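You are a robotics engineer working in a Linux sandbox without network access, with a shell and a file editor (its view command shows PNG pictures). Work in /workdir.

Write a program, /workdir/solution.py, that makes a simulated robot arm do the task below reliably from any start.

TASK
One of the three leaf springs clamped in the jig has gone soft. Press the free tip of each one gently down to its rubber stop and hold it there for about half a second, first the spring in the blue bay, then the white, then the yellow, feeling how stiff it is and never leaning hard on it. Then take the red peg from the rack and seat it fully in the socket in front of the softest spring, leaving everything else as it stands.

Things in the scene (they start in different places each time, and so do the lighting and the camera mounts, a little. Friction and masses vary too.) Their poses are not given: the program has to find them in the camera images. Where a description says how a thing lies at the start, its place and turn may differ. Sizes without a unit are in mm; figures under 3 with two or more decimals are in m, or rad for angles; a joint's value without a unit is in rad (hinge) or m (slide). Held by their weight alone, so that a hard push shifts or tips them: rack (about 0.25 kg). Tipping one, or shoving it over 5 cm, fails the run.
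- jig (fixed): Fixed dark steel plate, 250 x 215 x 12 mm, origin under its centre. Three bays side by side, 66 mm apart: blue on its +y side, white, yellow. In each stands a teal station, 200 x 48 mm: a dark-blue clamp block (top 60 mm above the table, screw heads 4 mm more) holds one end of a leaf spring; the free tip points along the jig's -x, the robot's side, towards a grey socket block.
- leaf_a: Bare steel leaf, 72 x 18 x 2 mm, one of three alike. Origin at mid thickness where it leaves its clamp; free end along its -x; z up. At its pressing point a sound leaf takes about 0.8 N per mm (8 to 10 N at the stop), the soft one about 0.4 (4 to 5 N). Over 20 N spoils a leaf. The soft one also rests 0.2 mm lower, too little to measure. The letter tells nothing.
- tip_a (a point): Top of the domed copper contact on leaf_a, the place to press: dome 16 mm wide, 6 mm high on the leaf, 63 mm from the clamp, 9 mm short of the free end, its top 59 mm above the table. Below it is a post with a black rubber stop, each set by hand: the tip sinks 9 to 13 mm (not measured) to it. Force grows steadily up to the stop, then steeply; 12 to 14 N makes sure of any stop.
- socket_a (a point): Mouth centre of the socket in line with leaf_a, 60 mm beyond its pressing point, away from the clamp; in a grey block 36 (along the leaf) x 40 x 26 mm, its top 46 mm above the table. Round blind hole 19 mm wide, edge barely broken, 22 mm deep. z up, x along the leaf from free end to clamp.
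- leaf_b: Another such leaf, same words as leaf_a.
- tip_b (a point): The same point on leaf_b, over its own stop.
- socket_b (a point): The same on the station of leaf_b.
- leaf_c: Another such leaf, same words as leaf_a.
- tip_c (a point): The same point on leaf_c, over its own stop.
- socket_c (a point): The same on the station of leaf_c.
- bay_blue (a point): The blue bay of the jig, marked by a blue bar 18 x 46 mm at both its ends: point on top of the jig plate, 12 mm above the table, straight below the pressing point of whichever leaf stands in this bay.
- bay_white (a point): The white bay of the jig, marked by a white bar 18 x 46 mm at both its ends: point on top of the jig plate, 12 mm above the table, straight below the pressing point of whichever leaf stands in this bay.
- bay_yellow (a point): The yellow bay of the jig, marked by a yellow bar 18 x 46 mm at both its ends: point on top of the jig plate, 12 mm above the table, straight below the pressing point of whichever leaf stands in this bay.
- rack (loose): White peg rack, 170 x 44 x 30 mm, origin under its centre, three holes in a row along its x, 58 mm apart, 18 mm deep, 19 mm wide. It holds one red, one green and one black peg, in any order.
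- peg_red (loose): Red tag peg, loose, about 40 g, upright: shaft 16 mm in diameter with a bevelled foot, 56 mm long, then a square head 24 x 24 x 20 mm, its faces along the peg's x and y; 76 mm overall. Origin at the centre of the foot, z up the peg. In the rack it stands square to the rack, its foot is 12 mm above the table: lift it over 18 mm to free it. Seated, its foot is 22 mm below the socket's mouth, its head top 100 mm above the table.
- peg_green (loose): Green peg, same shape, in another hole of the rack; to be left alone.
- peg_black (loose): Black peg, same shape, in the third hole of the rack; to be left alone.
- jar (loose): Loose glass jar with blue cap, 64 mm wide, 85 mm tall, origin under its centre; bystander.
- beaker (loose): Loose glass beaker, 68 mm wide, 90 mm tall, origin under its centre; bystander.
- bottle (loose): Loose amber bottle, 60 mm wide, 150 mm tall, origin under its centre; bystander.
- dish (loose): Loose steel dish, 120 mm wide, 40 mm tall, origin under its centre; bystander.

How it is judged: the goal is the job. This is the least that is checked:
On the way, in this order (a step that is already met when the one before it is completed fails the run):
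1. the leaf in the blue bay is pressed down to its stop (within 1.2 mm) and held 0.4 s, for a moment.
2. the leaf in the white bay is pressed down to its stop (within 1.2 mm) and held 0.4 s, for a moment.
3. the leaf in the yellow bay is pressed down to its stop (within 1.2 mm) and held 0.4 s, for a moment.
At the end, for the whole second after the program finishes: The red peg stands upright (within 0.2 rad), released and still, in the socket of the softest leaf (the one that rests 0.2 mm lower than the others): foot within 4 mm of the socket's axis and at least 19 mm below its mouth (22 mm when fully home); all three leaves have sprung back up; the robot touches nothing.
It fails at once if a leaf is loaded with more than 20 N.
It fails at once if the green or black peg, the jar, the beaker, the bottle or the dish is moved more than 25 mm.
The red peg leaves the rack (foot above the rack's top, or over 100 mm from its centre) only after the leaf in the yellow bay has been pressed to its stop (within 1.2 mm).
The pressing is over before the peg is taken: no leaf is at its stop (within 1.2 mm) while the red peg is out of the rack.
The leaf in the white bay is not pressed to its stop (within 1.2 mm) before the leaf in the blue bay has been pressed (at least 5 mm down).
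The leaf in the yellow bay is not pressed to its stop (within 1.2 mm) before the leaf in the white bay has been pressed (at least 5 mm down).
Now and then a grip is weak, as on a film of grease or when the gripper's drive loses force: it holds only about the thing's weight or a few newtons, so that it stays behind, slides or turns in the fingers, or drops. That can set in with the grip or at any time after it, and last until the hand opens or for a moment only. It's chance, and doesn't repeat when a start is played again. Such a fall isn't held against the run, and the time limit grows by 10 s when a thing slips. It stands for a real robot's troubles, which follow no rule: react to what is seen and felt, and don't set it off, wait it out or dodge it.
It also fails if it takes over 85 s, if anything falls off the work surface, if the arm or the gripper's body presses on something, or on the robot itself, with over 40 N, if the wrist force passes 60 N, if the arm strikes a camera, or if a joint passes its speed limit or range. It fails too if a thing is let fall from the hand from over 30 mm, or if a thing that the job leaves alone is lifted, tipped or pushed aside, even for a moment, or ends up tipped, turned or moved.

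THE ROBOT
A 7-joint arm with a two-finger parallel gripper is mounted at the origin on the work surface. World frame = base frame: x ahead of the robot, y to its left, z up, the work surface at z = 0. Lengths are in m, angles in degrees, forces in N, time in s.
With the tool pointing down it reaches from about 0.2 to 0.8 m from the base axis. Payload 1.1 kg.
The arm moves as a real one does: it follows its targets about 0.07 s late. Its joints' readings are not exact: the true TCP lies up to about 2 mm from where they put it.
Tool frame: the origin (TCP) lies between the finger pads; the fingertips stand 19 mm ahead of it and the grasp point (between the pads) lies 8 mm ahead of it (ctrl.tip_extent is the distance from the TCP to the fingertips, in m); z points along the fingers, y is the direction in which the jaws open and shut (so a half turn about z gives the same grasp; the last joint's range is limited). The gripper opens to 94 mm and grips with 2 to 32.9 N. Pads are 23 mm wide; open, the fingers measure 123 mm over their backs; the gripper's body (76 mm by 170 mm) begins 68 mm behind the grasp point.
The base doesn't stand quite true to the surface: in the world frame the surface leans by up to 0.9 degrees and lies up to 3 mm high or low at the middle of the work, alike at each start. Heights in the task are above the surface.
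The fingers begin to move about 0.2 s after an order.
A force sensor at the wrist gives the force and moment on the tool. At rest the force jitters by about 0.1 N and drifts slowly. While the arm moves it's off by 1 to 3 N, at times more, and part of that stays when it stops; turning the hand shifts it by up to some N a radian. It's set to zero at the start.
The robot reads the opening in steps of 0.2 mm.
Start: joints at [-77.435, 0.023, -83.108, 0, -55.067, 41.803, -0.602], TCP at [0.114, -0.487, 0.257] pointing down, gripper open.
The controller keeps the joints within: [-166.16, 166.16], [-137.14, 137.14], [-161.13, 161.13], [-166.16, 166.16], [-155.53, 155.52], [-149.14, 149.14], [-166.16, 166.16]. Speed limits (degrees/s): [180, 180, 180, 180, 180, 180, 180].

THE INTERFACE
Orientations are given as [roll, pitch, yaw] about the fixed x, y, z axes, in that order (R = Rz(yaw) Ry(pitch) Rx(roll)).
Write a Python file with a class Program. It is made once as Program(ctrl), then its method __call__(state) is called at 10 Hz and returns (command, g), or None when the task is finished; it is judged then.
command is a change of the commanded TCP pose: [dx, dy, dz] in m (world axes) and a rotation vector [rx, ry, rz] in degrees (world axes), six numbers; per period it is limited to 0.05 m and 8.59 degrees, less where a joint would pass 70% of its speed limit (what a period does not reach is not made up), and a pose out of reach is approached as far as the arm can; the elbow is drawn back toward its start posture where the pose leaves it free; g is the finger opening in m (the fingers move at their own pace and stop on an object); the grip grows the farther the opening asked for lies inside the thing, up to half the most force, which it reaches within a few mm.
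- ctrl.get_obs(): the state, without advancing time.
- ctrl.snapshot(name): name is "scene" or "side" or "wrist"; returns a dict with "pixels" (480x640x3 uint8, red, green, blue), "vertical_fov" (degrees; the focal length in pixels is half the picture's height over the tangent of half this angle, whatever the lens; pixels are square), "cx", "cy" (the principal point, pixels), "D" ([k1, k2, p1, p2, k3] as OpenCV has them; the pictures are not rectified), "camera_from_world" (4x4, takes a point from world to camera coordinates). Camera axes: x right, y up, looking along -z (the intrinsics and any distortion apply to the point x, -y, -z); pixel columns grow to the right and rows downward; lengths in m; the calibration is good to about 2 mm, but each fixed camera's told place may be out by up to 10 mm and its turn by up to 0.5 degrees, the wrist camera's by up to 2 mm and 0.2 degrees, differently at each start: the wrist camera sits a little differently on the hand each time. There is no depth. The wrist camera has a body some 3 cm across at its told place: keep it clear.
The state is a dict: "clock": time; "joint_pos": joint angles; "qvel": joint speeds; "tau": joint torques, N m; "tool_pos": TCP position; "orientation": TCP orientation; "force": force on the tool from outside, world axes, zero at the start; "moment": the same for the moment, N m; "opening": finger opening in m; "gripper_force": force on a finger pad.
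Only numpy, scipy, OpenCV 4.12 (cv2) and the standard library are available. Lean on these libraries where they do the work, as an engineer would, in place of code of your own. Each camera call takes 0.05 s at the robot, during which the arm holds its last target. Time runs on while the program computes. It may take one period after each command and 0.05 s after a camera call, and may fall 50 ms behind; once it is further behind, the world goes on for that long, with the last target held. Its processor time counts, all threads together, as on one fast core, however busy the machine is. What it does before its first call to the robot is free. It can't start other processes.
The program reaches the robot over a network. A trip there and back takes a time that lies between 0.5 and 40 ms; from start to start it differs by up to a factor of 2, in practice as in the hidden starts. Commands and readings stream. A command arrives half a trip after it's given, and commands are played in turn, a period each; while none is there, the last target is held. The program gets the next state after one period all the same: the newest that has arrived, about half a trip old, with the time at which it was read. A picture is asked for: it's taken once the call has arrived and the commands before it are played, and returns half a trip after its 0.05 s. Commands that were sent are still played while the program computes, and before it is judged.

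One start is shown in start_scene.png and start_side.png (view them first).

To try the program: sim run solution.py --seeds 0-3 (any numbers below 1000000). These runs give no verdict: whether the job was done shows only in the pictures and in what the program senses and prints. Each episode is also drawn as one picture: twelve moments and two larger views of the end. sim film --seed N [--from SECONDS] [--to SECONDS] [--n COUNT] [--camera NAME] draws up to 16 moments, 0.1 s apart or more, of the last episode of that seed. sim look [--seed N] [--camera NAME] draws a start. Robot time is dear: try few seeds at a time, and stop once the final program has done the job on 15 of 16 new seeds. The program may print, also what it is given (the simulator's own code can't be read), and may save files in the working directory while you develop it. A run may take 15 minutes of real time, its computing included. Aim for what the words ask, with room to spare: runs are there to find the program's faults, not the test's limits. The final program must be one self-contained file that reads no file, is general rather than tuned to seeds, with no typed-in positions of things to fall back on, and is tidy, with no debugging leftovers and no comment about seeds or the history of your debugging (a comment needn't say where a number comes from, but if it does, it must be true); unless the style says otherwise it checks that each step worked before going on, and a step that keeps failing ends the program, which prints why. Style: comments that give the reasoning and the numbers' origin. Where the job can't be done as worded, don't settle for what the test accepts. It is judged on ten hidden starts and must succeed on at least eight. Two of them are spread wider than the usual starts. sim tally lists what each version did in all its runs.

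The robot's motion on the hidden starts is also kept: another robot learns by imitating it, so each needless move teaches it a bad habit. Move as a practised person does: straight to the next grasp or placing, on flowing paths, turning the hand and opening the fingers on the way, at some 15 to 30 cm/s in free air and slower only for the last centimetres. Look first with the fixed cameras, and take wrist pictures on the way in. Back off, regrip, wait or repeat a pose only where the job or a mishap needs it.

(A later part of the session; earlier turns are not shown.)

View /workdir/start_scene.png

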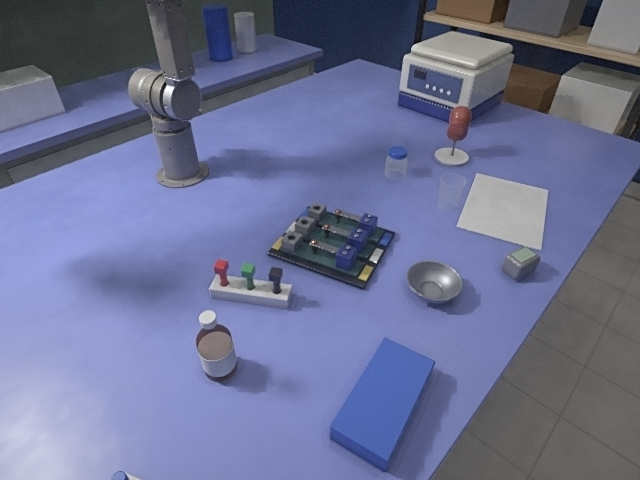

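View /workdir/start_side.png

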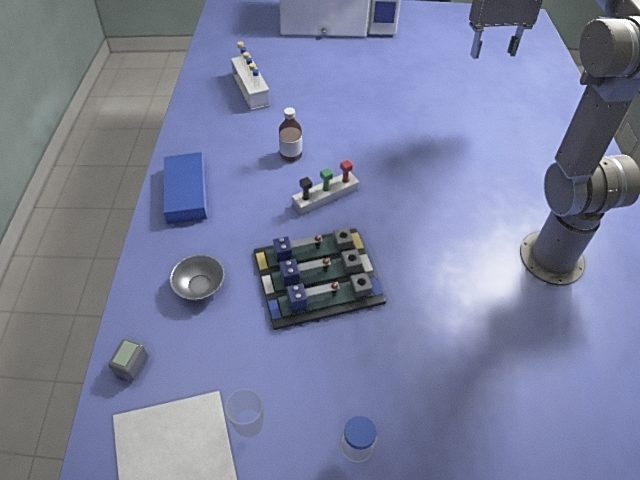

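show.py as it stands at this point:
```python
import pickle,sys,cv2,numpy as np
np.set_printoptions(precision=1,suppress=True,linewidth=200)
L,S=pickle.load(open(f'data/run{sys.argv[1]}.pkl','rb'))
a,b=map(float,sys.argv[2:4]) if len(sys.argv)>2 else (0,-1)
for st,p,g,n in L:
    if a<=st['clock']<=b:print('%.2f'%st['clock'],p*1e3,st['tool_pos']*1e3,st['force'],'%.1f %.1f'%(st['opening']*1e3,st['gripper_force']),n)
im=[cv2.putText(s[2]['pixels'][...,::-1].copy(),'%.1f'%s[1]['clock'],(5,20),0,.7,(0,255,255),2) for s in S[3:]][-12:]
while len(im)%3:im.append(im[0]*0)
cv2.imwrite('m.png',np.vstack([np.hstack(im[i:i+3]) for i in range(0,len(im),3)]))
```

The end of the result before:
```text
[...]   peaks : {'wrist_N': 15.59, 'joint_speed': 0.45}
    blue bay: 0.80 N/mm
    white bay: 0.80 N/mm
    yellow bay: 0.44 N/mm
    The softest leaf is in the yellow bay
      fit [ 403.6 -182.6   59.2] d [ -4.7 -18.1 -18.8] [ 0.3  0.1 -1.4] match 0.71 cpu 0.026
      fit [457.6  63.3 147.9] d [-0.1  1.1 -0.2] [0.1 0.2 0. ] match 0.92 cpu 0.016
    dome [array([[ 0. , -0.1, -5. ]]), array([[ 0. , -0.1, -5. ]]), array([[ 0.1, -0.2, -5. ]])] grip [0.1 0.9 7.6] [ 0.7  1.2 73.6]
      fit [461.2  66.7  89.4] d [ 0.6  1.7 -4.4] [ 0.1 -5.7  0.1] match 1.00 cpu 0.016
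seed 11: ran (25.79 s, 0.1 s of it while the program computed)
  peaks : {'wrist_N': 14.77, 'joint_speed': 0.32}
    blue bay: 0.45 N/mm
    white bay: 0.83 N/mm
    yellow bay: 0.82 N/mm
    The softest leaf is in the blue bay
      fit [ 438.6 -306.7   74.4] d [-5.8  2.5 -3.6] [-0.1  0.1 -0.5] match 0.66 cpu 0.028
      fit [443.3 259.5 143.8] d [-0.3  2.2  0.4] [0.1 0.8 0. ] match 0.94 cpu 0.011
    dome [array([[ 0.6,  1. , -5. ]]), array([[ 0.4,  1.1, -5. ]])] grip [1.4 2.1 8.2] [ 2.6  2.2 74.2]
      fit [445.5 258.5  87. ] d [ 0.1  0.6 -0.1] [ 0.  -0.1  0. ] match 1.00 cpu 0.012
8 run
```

```bash
cd /workdir; python3 show.py 5 3.9 7.3;python3 show.py 5 19.5 30; python3 show.py 9 18 30;  python3 show.py 8 17 30; python3 -c "
import pickle,cv2,numpy as np
R=[]
for s in (5,9,6,10,8):
    L,S=pickle.load(open(f'data/run{s}.pkl','rb'));R.append(np.hstack([x[2]['pixels'][:400,160:,::-1] for x in S[4:8]]))
cv2.imwrite('m.png',np.vstack(R))"
```

View /workdir/m.png

```text
3.93 [586.9 218.9 112.8] [570.1 190.6 138.9] [-1.2 -2.3  1.1] 0.4 0.0 test_leaf/move
4.03 [592.5 229.2 100.8] [578.6 207.4 124.6] [ 1.6 -1.4  1. ] 0.4 0.0 test_leaf/move
4.13 [594.6 233.1  92.4] [585.5 221.2 110.8] [-0.8  0.7 -0.8] 0.4 0.0 test_leaf/move
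4.23 [594.6 233.1  84.4] [589.4 229.8  99.3] [ 0.6 -0.2  0.3] 0.4 0.0 test_leaf/move
4.33 [594.6 233.1  83. ] [592.1 233.   91.3] [ 0.3 -0.2  0.4] 0.4 0.0 test_leaf/press
4.43 [594.6 233.1  81.6] [594.7 234.   87.5] [ 0.7 -0.4  0.4] 0.4 0.0 test_leaf/press
4.53 [594.3 232.7  80.2] [595.5 234.3  86.6] [-0.4 -0.7  0.4] 0.4 0.0 test_leaf/press/creep
4.63 [593.8 232.1  78.8] [596.2 234.5  85.6] [ 0.6 -0.6  0.4] 0.4 0.0 test_leaf/press/creep
4.73 [593.5 231.7  77.4] [595.4 234.2  83.4] [0.1 0.1 0.4] 0.4 0.0 test_leaf/press/creep
4.83 [593.8 231.5  76. ] [593.8 233.6  80.6] [-0.3 -0.5 -0.3] 0.4 0.0 test_leaf/press/creep
4.93 [594.3 231.4  74.6] [593.3 233.5  78.7] [-0.8 -0.2  0.5] 0.4 0.3 test_leaf/press/creep
5.03 [594.3 231.4  73.2] [593.3 233.5  77.1] [-0.9  0.4  1.5] 0.4 0.7 test_leaf/press
5.13 [594.3 231.4  71.8] [593.2 233.5  75.5] [-1.1  0.1  2.3] 0.4 1.0 test_leaf/press
5.23 [594.3 231.4  70.4] [593.2 233.5  74. ] [-1.6  0.   2.9] 0.4 1.2 test_leaf/press
5.33 [594.3 231.4  69. ] [593.3 233.4  72.6] [-2.   1.   2.8] 0.4 1.5 test_leaf/press
5.43 [594.3 231.4  67.6] [593.7 232.9  71.2] [-2.1  1.4  3.2] 0.4 1.7 test_leaf/press
5.53 [594.3 231.4  66.2] [594.2 232.4  69.9] [-2.3  2.5  3.4] 0.4 2.2 test_leaf/press
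5.63 [594.3 231.4  64.8] [594.3 232.2  68.6] [-3.   3.2  4.1] 0.4 2.5 test_leaf/press
5.73 [594.3 231.4  64. ] [594.4 232.2  67.7] [-3.6  3.7  8.1] 0.4 4.4 test_leaf/press
5.83 [594.3 231.4  63.5] [594.5 232.2  67.2] [-4.7  3.1 10.3] 0.4 5.4 test_leaf/press
5.93 [594.3 231.4  63. ] [594.5 232.2  67. ] [-5.2  3.1 11.4] 0.4 5.9 test_leaf/press
6.03 [594.3 231.4  62.5] [594.6 232.2  66.8] [-5.3  3.  12. ] 0.4 6.3 test_leaf/press
6.13 [594.3 231.4  62.5] [594.6 232.3  66.6] [-5.6  2.9 13.1] 0.4 6.8 test_leaf/press/stay
6.23 [594.3 231.4  62.5] [594.6 232.3  66.4] [-6.1  2.7 13.7] 0.4 7.1 test_leaf/press/stay
6.33 [594.3 231.4  62.5] [594.6 232.3  66.4] [-6.1  2.7 13.8] 0.4 7.1 test_leaf/press/stay
6.43 [594.3 231.7  64.1] [594.6 232.3  66.4] [-6.2  2.8 13.7] 0.4 7.1 test_leaf/move
6.53 [594.4 232.2  68.5] [594.6 232.3  66.4] [-6.2  2.8 13.7] 0.4 7.1 test_leaf/move
6.63 [594.6 232.8  74.8] [594.6 232.3  66.4] [-6.2  2.8 13.7] 0.4 7.1 test_leaf/move
6.73 [594.6 233.1  82.4] [594.5 232.2  66.9] [-3.1  3.3 12.1] 0.4 6.2 test_leaf/move
6.83 [594.  228.2  89.6] [594.3 232.1  69.2] [-0.3  3.8  3.2] 0.4 2.4 test_leaf/move
6.93 [592.4 216.1  94.8] [593.5 231.1  75.2] [1.  2.4 0.4] 0.4 1.0 test_leaf/move
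7.03 [590.4 200.3  97.9] [592.3 223.5  85. ] [ 0.8 -0.6 -1. ] 0.4 0.0 test_leaf/move
7.13 [588.3 184.6  98.7] [593.8 211.2  96.2] [-1.1 -1.   1. ] 0.4 0.0 test_leaf/move
7.23 [586.7 172.4  97. ] [591.6 194.8 100.3] [-0.  -0.8  0.8] 0.4 0.0 test_leaf/move
19.55 [536.1 237.4 152.9] [531.9 222.9 168.9] [ 0.6  0.1 -0.5] 24.0 16.4 seat/move
19.65 [536.2 239.8 146.1] [533.  233.  161.5] [ 0.2  0.9 -0.8] 24.0 16.4 seat/move
19.75 [535.9 240.2 134.8] [534.5 239.  153.8] [ 0.3 -0.6 -0.6] 24.0 16.4 seat/move
19.91 [535.7 240.6 126. ] [538.4 241.2 147.8] [ 0.9 -0.6  0.2] 24.0 16.4 seat/move
20.01 [534.7 240.4 125.7] [538.4 241.1 137.3] [ 0.2 -1.4 -0.2] 24.0 16.4 seat/creep
20.11 [534.7 240.6 125.4] [535.7 239.9 127.3] [-0.8 -1.1 -0.7] 24.0 16.4 seat/creep
20.21 [535.1 241.  125.1] [534.7 239.5 125.5] [-0.1 -0.4 -0.3] 24.0 16.4 seat/creep
20.31 [535.4 241.1 124.8] [534.9 240.2 125.6] [-0.2 -0.2 -0.3] 24.0 16.4 seat/creep
20.41 [535.6 241.  124.5] [534.9 240.8 125.6] [-0.2 -0.5 -0.5] 24.0 16.4 seat/creep
20.51 [535.9 240.9 124.2] [535.  240.9 125.6] [-0.1 -0.6 -0.5] 24.0 16.4 seat/creep
20.61 [536.1 240.8 123.9] [535.1 240.9 125.5] [ 0.2 -0.3 -0.3] 24.0 16.4 seat/creep
20.71 [536.3 240.7 123.6] [535.1 240.9 124.6] [-0.4 -1.3 -0.8] 24.0 16.4 seat/creep
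20.81 [536.5 240.6 123.3] [535.1 240.9 123.9] [-0.5 -0.8 -0.4] 24.0 16.4 seat/creep
20.91 [536.7 240.5 120.3] [535.2 240.7 123.5] [-0.2 -1.2  0.1] 24.0 16.4 seat/creep
21.01 [536.6 240.4 117.3] [536.  240.9 122.9] [-0.  -1.   0.1] 24.0 16.4 seat/creep
21.11 [536.  240.1 114.3] [537.4 241.5 121.5] [ 0.3 -0.6  0.2] 24.0 16.4 seat/creep
21.21 [535.2 239.7 111.3] [537.8 241.7 119.1] [ 0.5 -0.9  0.3] 24.0 16.4 seat/creep
21.31 [535.2 239.7 111.3] [538.  241.9 118. ] [-2.2 -0.1 18.4] 24.0 16.3 seat/stay
21.47 [535.2 239.7 111.3] [538.7 242.2 117.6] [-3.6  0.5 21.9] 24.0 16.4 seat/stay
21.57 [535.2 239.7 111.3] [538.7 242.2 117.6] [-3.4  0.4 21.9] 24.0 16.4 seat/stay
21.67 [535.2 239.7 111.3] [537.  241.3 114.1] [-0.3 -0.9 -0.3] 35.0 0.0 seat/stay
21.77 [535.2 239.7 117.5] [535.8 240.8 112.5] [-0.1 -0.9  0.2] 51.9 0.0 seat/move
21.87 [535.2 239.7 132.4] [535.7 240.8 112.4] [ 0.4 -0.3 -0.3] 55.4 0.0 seat/move
21.97 [535.2 239.7 150.1] [531.8 239.  114. ] [-0.5 -1.4 -1.5] 56.0 0.0 seat/move
22.07 [535.2 239.7 165. ] [531.4 238.9 129.2] [ 0.2 -0.8 -1.3] 56.0 0.0 seat/move
22.17 [535.2 239.7 171.3] [534.2 240.1 151.5] [ 0.9 -0.5  0.2] 56.0 0.0 seat/move
22.27 [535.2 239.7 171.3] [536.1 240.1 167.9] [ 0.1 -0.2  2.6] 56.0 0.0 
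18.02 [502.6 -28.4 179.2] [507.2 -83.5 191.6] [ 1.   0.3 -0.9] 24.0 16.4 seat/move
18.12 [501.4  -1.3 174.1] [506.  -53.  188.6] [-2.3 -1.5 -0.9] 24.0 16.4 seat/move
18.23 [500.3  22.2 168.3] [504.7 -23.9 184.2] [-0.5  0.7  0.2] 24.0 16.4 seat/move
18.32 [499.4  40.6 161.8] [502.8   2.6 178.8] [-2.   1.2  0.3] 24.0 16.4 seat/move
18.43 [498.9  52.6 155. ] [500.5  24.9 173.7] [-1.1 -1.1  0.1] 24.0 16.4 seat/move
18.52 [498.7  57.  148. ] [500.4  42.1 169.6] [-2.  -0.3 -0.1] 24.0 16.4 seat/move
18.62 [498.5  57.5 137.2] [500.6  52.7 161.7] [-0.7  0.6 -0.6] 24.0 16.4 seat/move
18.78 [498.3  58.  128.8] [499.2  56.2 148.6] [-0.4 -0.5  0.4] 24.0 16.4 seat/move
18.88 [498.   58.6 128.5] [499.   56.3 137.5] [ 0.3  1.8 -0.2] 24.0 16.4 seat/creep
18.98 [498.4  59.1 128.2] [497.2  56.7 129.1] [-0.6  0.5 -1.2] 24.0 16.4 seat/creep
19.08 [498.7  59.3 127.9] [497.4  57.3 128.4] [-0.4  0.2 -0.5] 24.0 16.4 seat/creep
19.18 [498.9  59.4 124.9] [497.7  57.9 128.4] [-0.6 -0.1 -0.2] 24.0 16.4 seat/creep
19.28 [498.8  59.3 121.9] [498.3  58.2 127.6] [-0.5  0.3 -0.1] 24.0 16.4 seat/creep
19.38 [498.3  59.2 118.9] [499.9  58.4 125.8] [-0.1  0.1 -0.3] 24.0 16.4 seat/creep
19.48 [497.8  58.9 115.9] [499.5  58.8 122.6] [-0.1  0.1 -0.2] 24.0 16.4 seat/creep
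19.58 [497.8  58.9 115.9] [498.5  58.8 119.2] [-1.1 -0.5  4.6] 24.0 16.4 seat/stay
19.74 [497.8  58.9 115.9] [497.5  58.7 116.3] [-0.5  0.4 -0.3] 24.0 16.4 seat/stay
19.84 [497.8  58.9 115.9] [497.7  58.7 116.4] [-0.3  0.4 -0.5] 24.0 16.4 seat/stay
19.94 [497.8  58.9 115.9] [497.7  58.7 116.4] [-0.5  0.4 -0.1] 35.2 0.0 seat/stay
20.04 [497.8  58.9 122.1] [497.8  58.7 116.4] [-0.4  0.5 -0.2] 51.9 0.0 seat/move
20.14 [497.8  58.9 137. ] [497.8  58.7 116.4] [-0.1  0.6 -0.4] 55.4 0.0 seat/move
20.24 [497.8  58.9 154.8] [494.8  58.4 119.2] [ 0.3  0.2 -2.2] 56.0 0.0 seat/move
20.34 [497.8  58.9 169.7] [495.1  58.5 135.8] [-0.6  1.6 -2. ] 56.0 0.0 seat/move
20.44 [497.8  58.9 175.9] [497.7  58.7 157.3] [0.5 1.2 0.4] 56.0 0.0 seat/move
20.54 [497.8  58.9 175.9] [499.1  58.9 172.8] [-0.1  0.3  0.6] 56.0 0.0 
17.02 [ 390.9 -176.7  183.5] [ 385.2 -222.1  186. ] [ 1.5 -0.9  1.9] 24.0 11.0 seat/move
17.12 [ 397.4 -147.5  184.1] [ 390.6 -196.8  189.1] [1.3 1.5 1.2] 24.0 11.0 seat/move
17.22 [ 404.1 -117.1  183.3] [ 396.3 -168.6  190.6] [1.2 0.8 2.2] 24.0 11.0 seat/move
17.32 [410.9 -86.5 181.4] [ 402.5 -138.6  190.7] [ 1.2 -0.3 -0.4] 24.0 11.0 seat/move
17.42 [417.4 -56.8 178.4] [ 409.4 -108.   189.6] [3.6 0.5 1.7] 24.0 11.0 seat/move
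17.52 [423.6 -29.  174.5] [415.6 -77.3 187.7] [ 1.7 -1.5 -0.8] 24.0 11.0 seat/move
17.62 [429.1  -3.9 169.7] [420.8 -47.8 186.5] [ 0.5  1.5 -0. ] 24.0 11.0 seat/move
17.72 [433.8  17.3 164.2] [426.2 -20.6 182.3] [1.5 1.5 0.6] 24.0 11.0 seat/move
17.82 [437.5  33.7 158.1] [430.2   3.4 175.7] [ 1.7  1.7 -2. ] 24.0 11.0 seat/move
17.92 [439.8  44.2 151.6] [433.4  23.1 168.5] [ 0.5  0.2 -1.2] 24.0 11.0 seat/move
18.02 [440.6  48.  144.7] [436.5  37.7 161.9] [ 0.6  0.7 -0.2] 24.0 11.0 seat/move
18.12 [440.4  48.1 133.5] [441.1  46.3 156. ] [1.7 0.7 0.1] 24.0 11.0 seat/move
18.27 [440.1  48.3 124.7] [443.1  48.7 146.2] [2.5 0.4 0. ] 24.0 11.0 seat/move
18.37 [439.6  48.2 124.4] [441.5  48.5 133.8] [0.9 0.6 0.3] 24.0 11.0 seat/creep
18.47 [440.   48.2 124.1] [439.1  48.3 125.3] [ 0.8 -0.2 -1.1] 24.0 11.0 seat/creep
18.57 [440.3  48.2 123.8] [439.3  48.1 124.7] [ 1.9  0.3 -0.1] 24.0 11.0 seat/creep
18.67 [440.4  48.3 120.8] [439.8  47.9 124.8] [ 1.7  0.5 -0.4] 24.0 11.0 seat/creep
18.77 [440.3  48.4 117.8] [440.6  48.  124.1] [ 1.6  0.1 -0.4] 24.0 11.0 seat/creep
18.87 [439.8  48.5 114.8] [441.3  48.1 121.5] [ 1.4  0.5 -0.1] 24.0 11.0 seat/creep
18.97 [439.7  48.6 111.8] [440.5  48.  117.9] [ 1.5  0.6 -0.3] 24.0 11.0 seat/creep
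19.07 [439.8  48.7 108.8] [439.9  48.  114.6] [ 0.9  0.3 -0.1] 24.0 11.0 seat/creep
19.17 [439.9  48.8 105.8] [439.9  48.  111.6] [0.7 0.2 1.1] 24.0 11.0 seat/creep
19.27 [439.9  48.8 105.8] [440.2  48.  110.3] [-2.3  0.1 16.4] 24.0 16.4 seat/stay
19.43 [439.9  48.8 105.8] [440.4  48.  110.1] [-3.9 -0.1 19. ] 24.0 16.4 seat/stay
19.52 [439.9  48.8 105.8] [440.4  48.  110.1] [-3.7 -0.1 19. ] 24.0 16.4 seat/stay
19.62 [439.9  48.8 105.8] [440.9  48.1 107.5] [0.6 1.6 0.3] 36.4 0.0 seat/stay
19.73 [439.9  48.8 112. ] [440.   48.  106.3] [1.  1.  0.1] 52.5 0.0 seat/move
19.82 [439.9  48.8 126.9] [439.8  47.9 106.3] [1.1 0.7 0.2] 55.6 0.0 seat/move
19.93 [439.9  48.8 144.7] [435.9  47.6 109.9] [ 1.4  0.8 -1. ] 56.0 0.0 seat/move
20.02 [439.9  48.8 159.6] [436.9  47.7 127.5] [2.2 1.  0.6] 56.0 0.0 seat/move
20.12 [439.9  48.8 165.8] [439.7  47.9 148.7] [1.6 1.  1. ] 56.0 0.0 seat/move
20.23 [439.9  48.8 165.8] [441.2  48.1 163.3] [1.9 1.  0.2] 56.0 0.0
```

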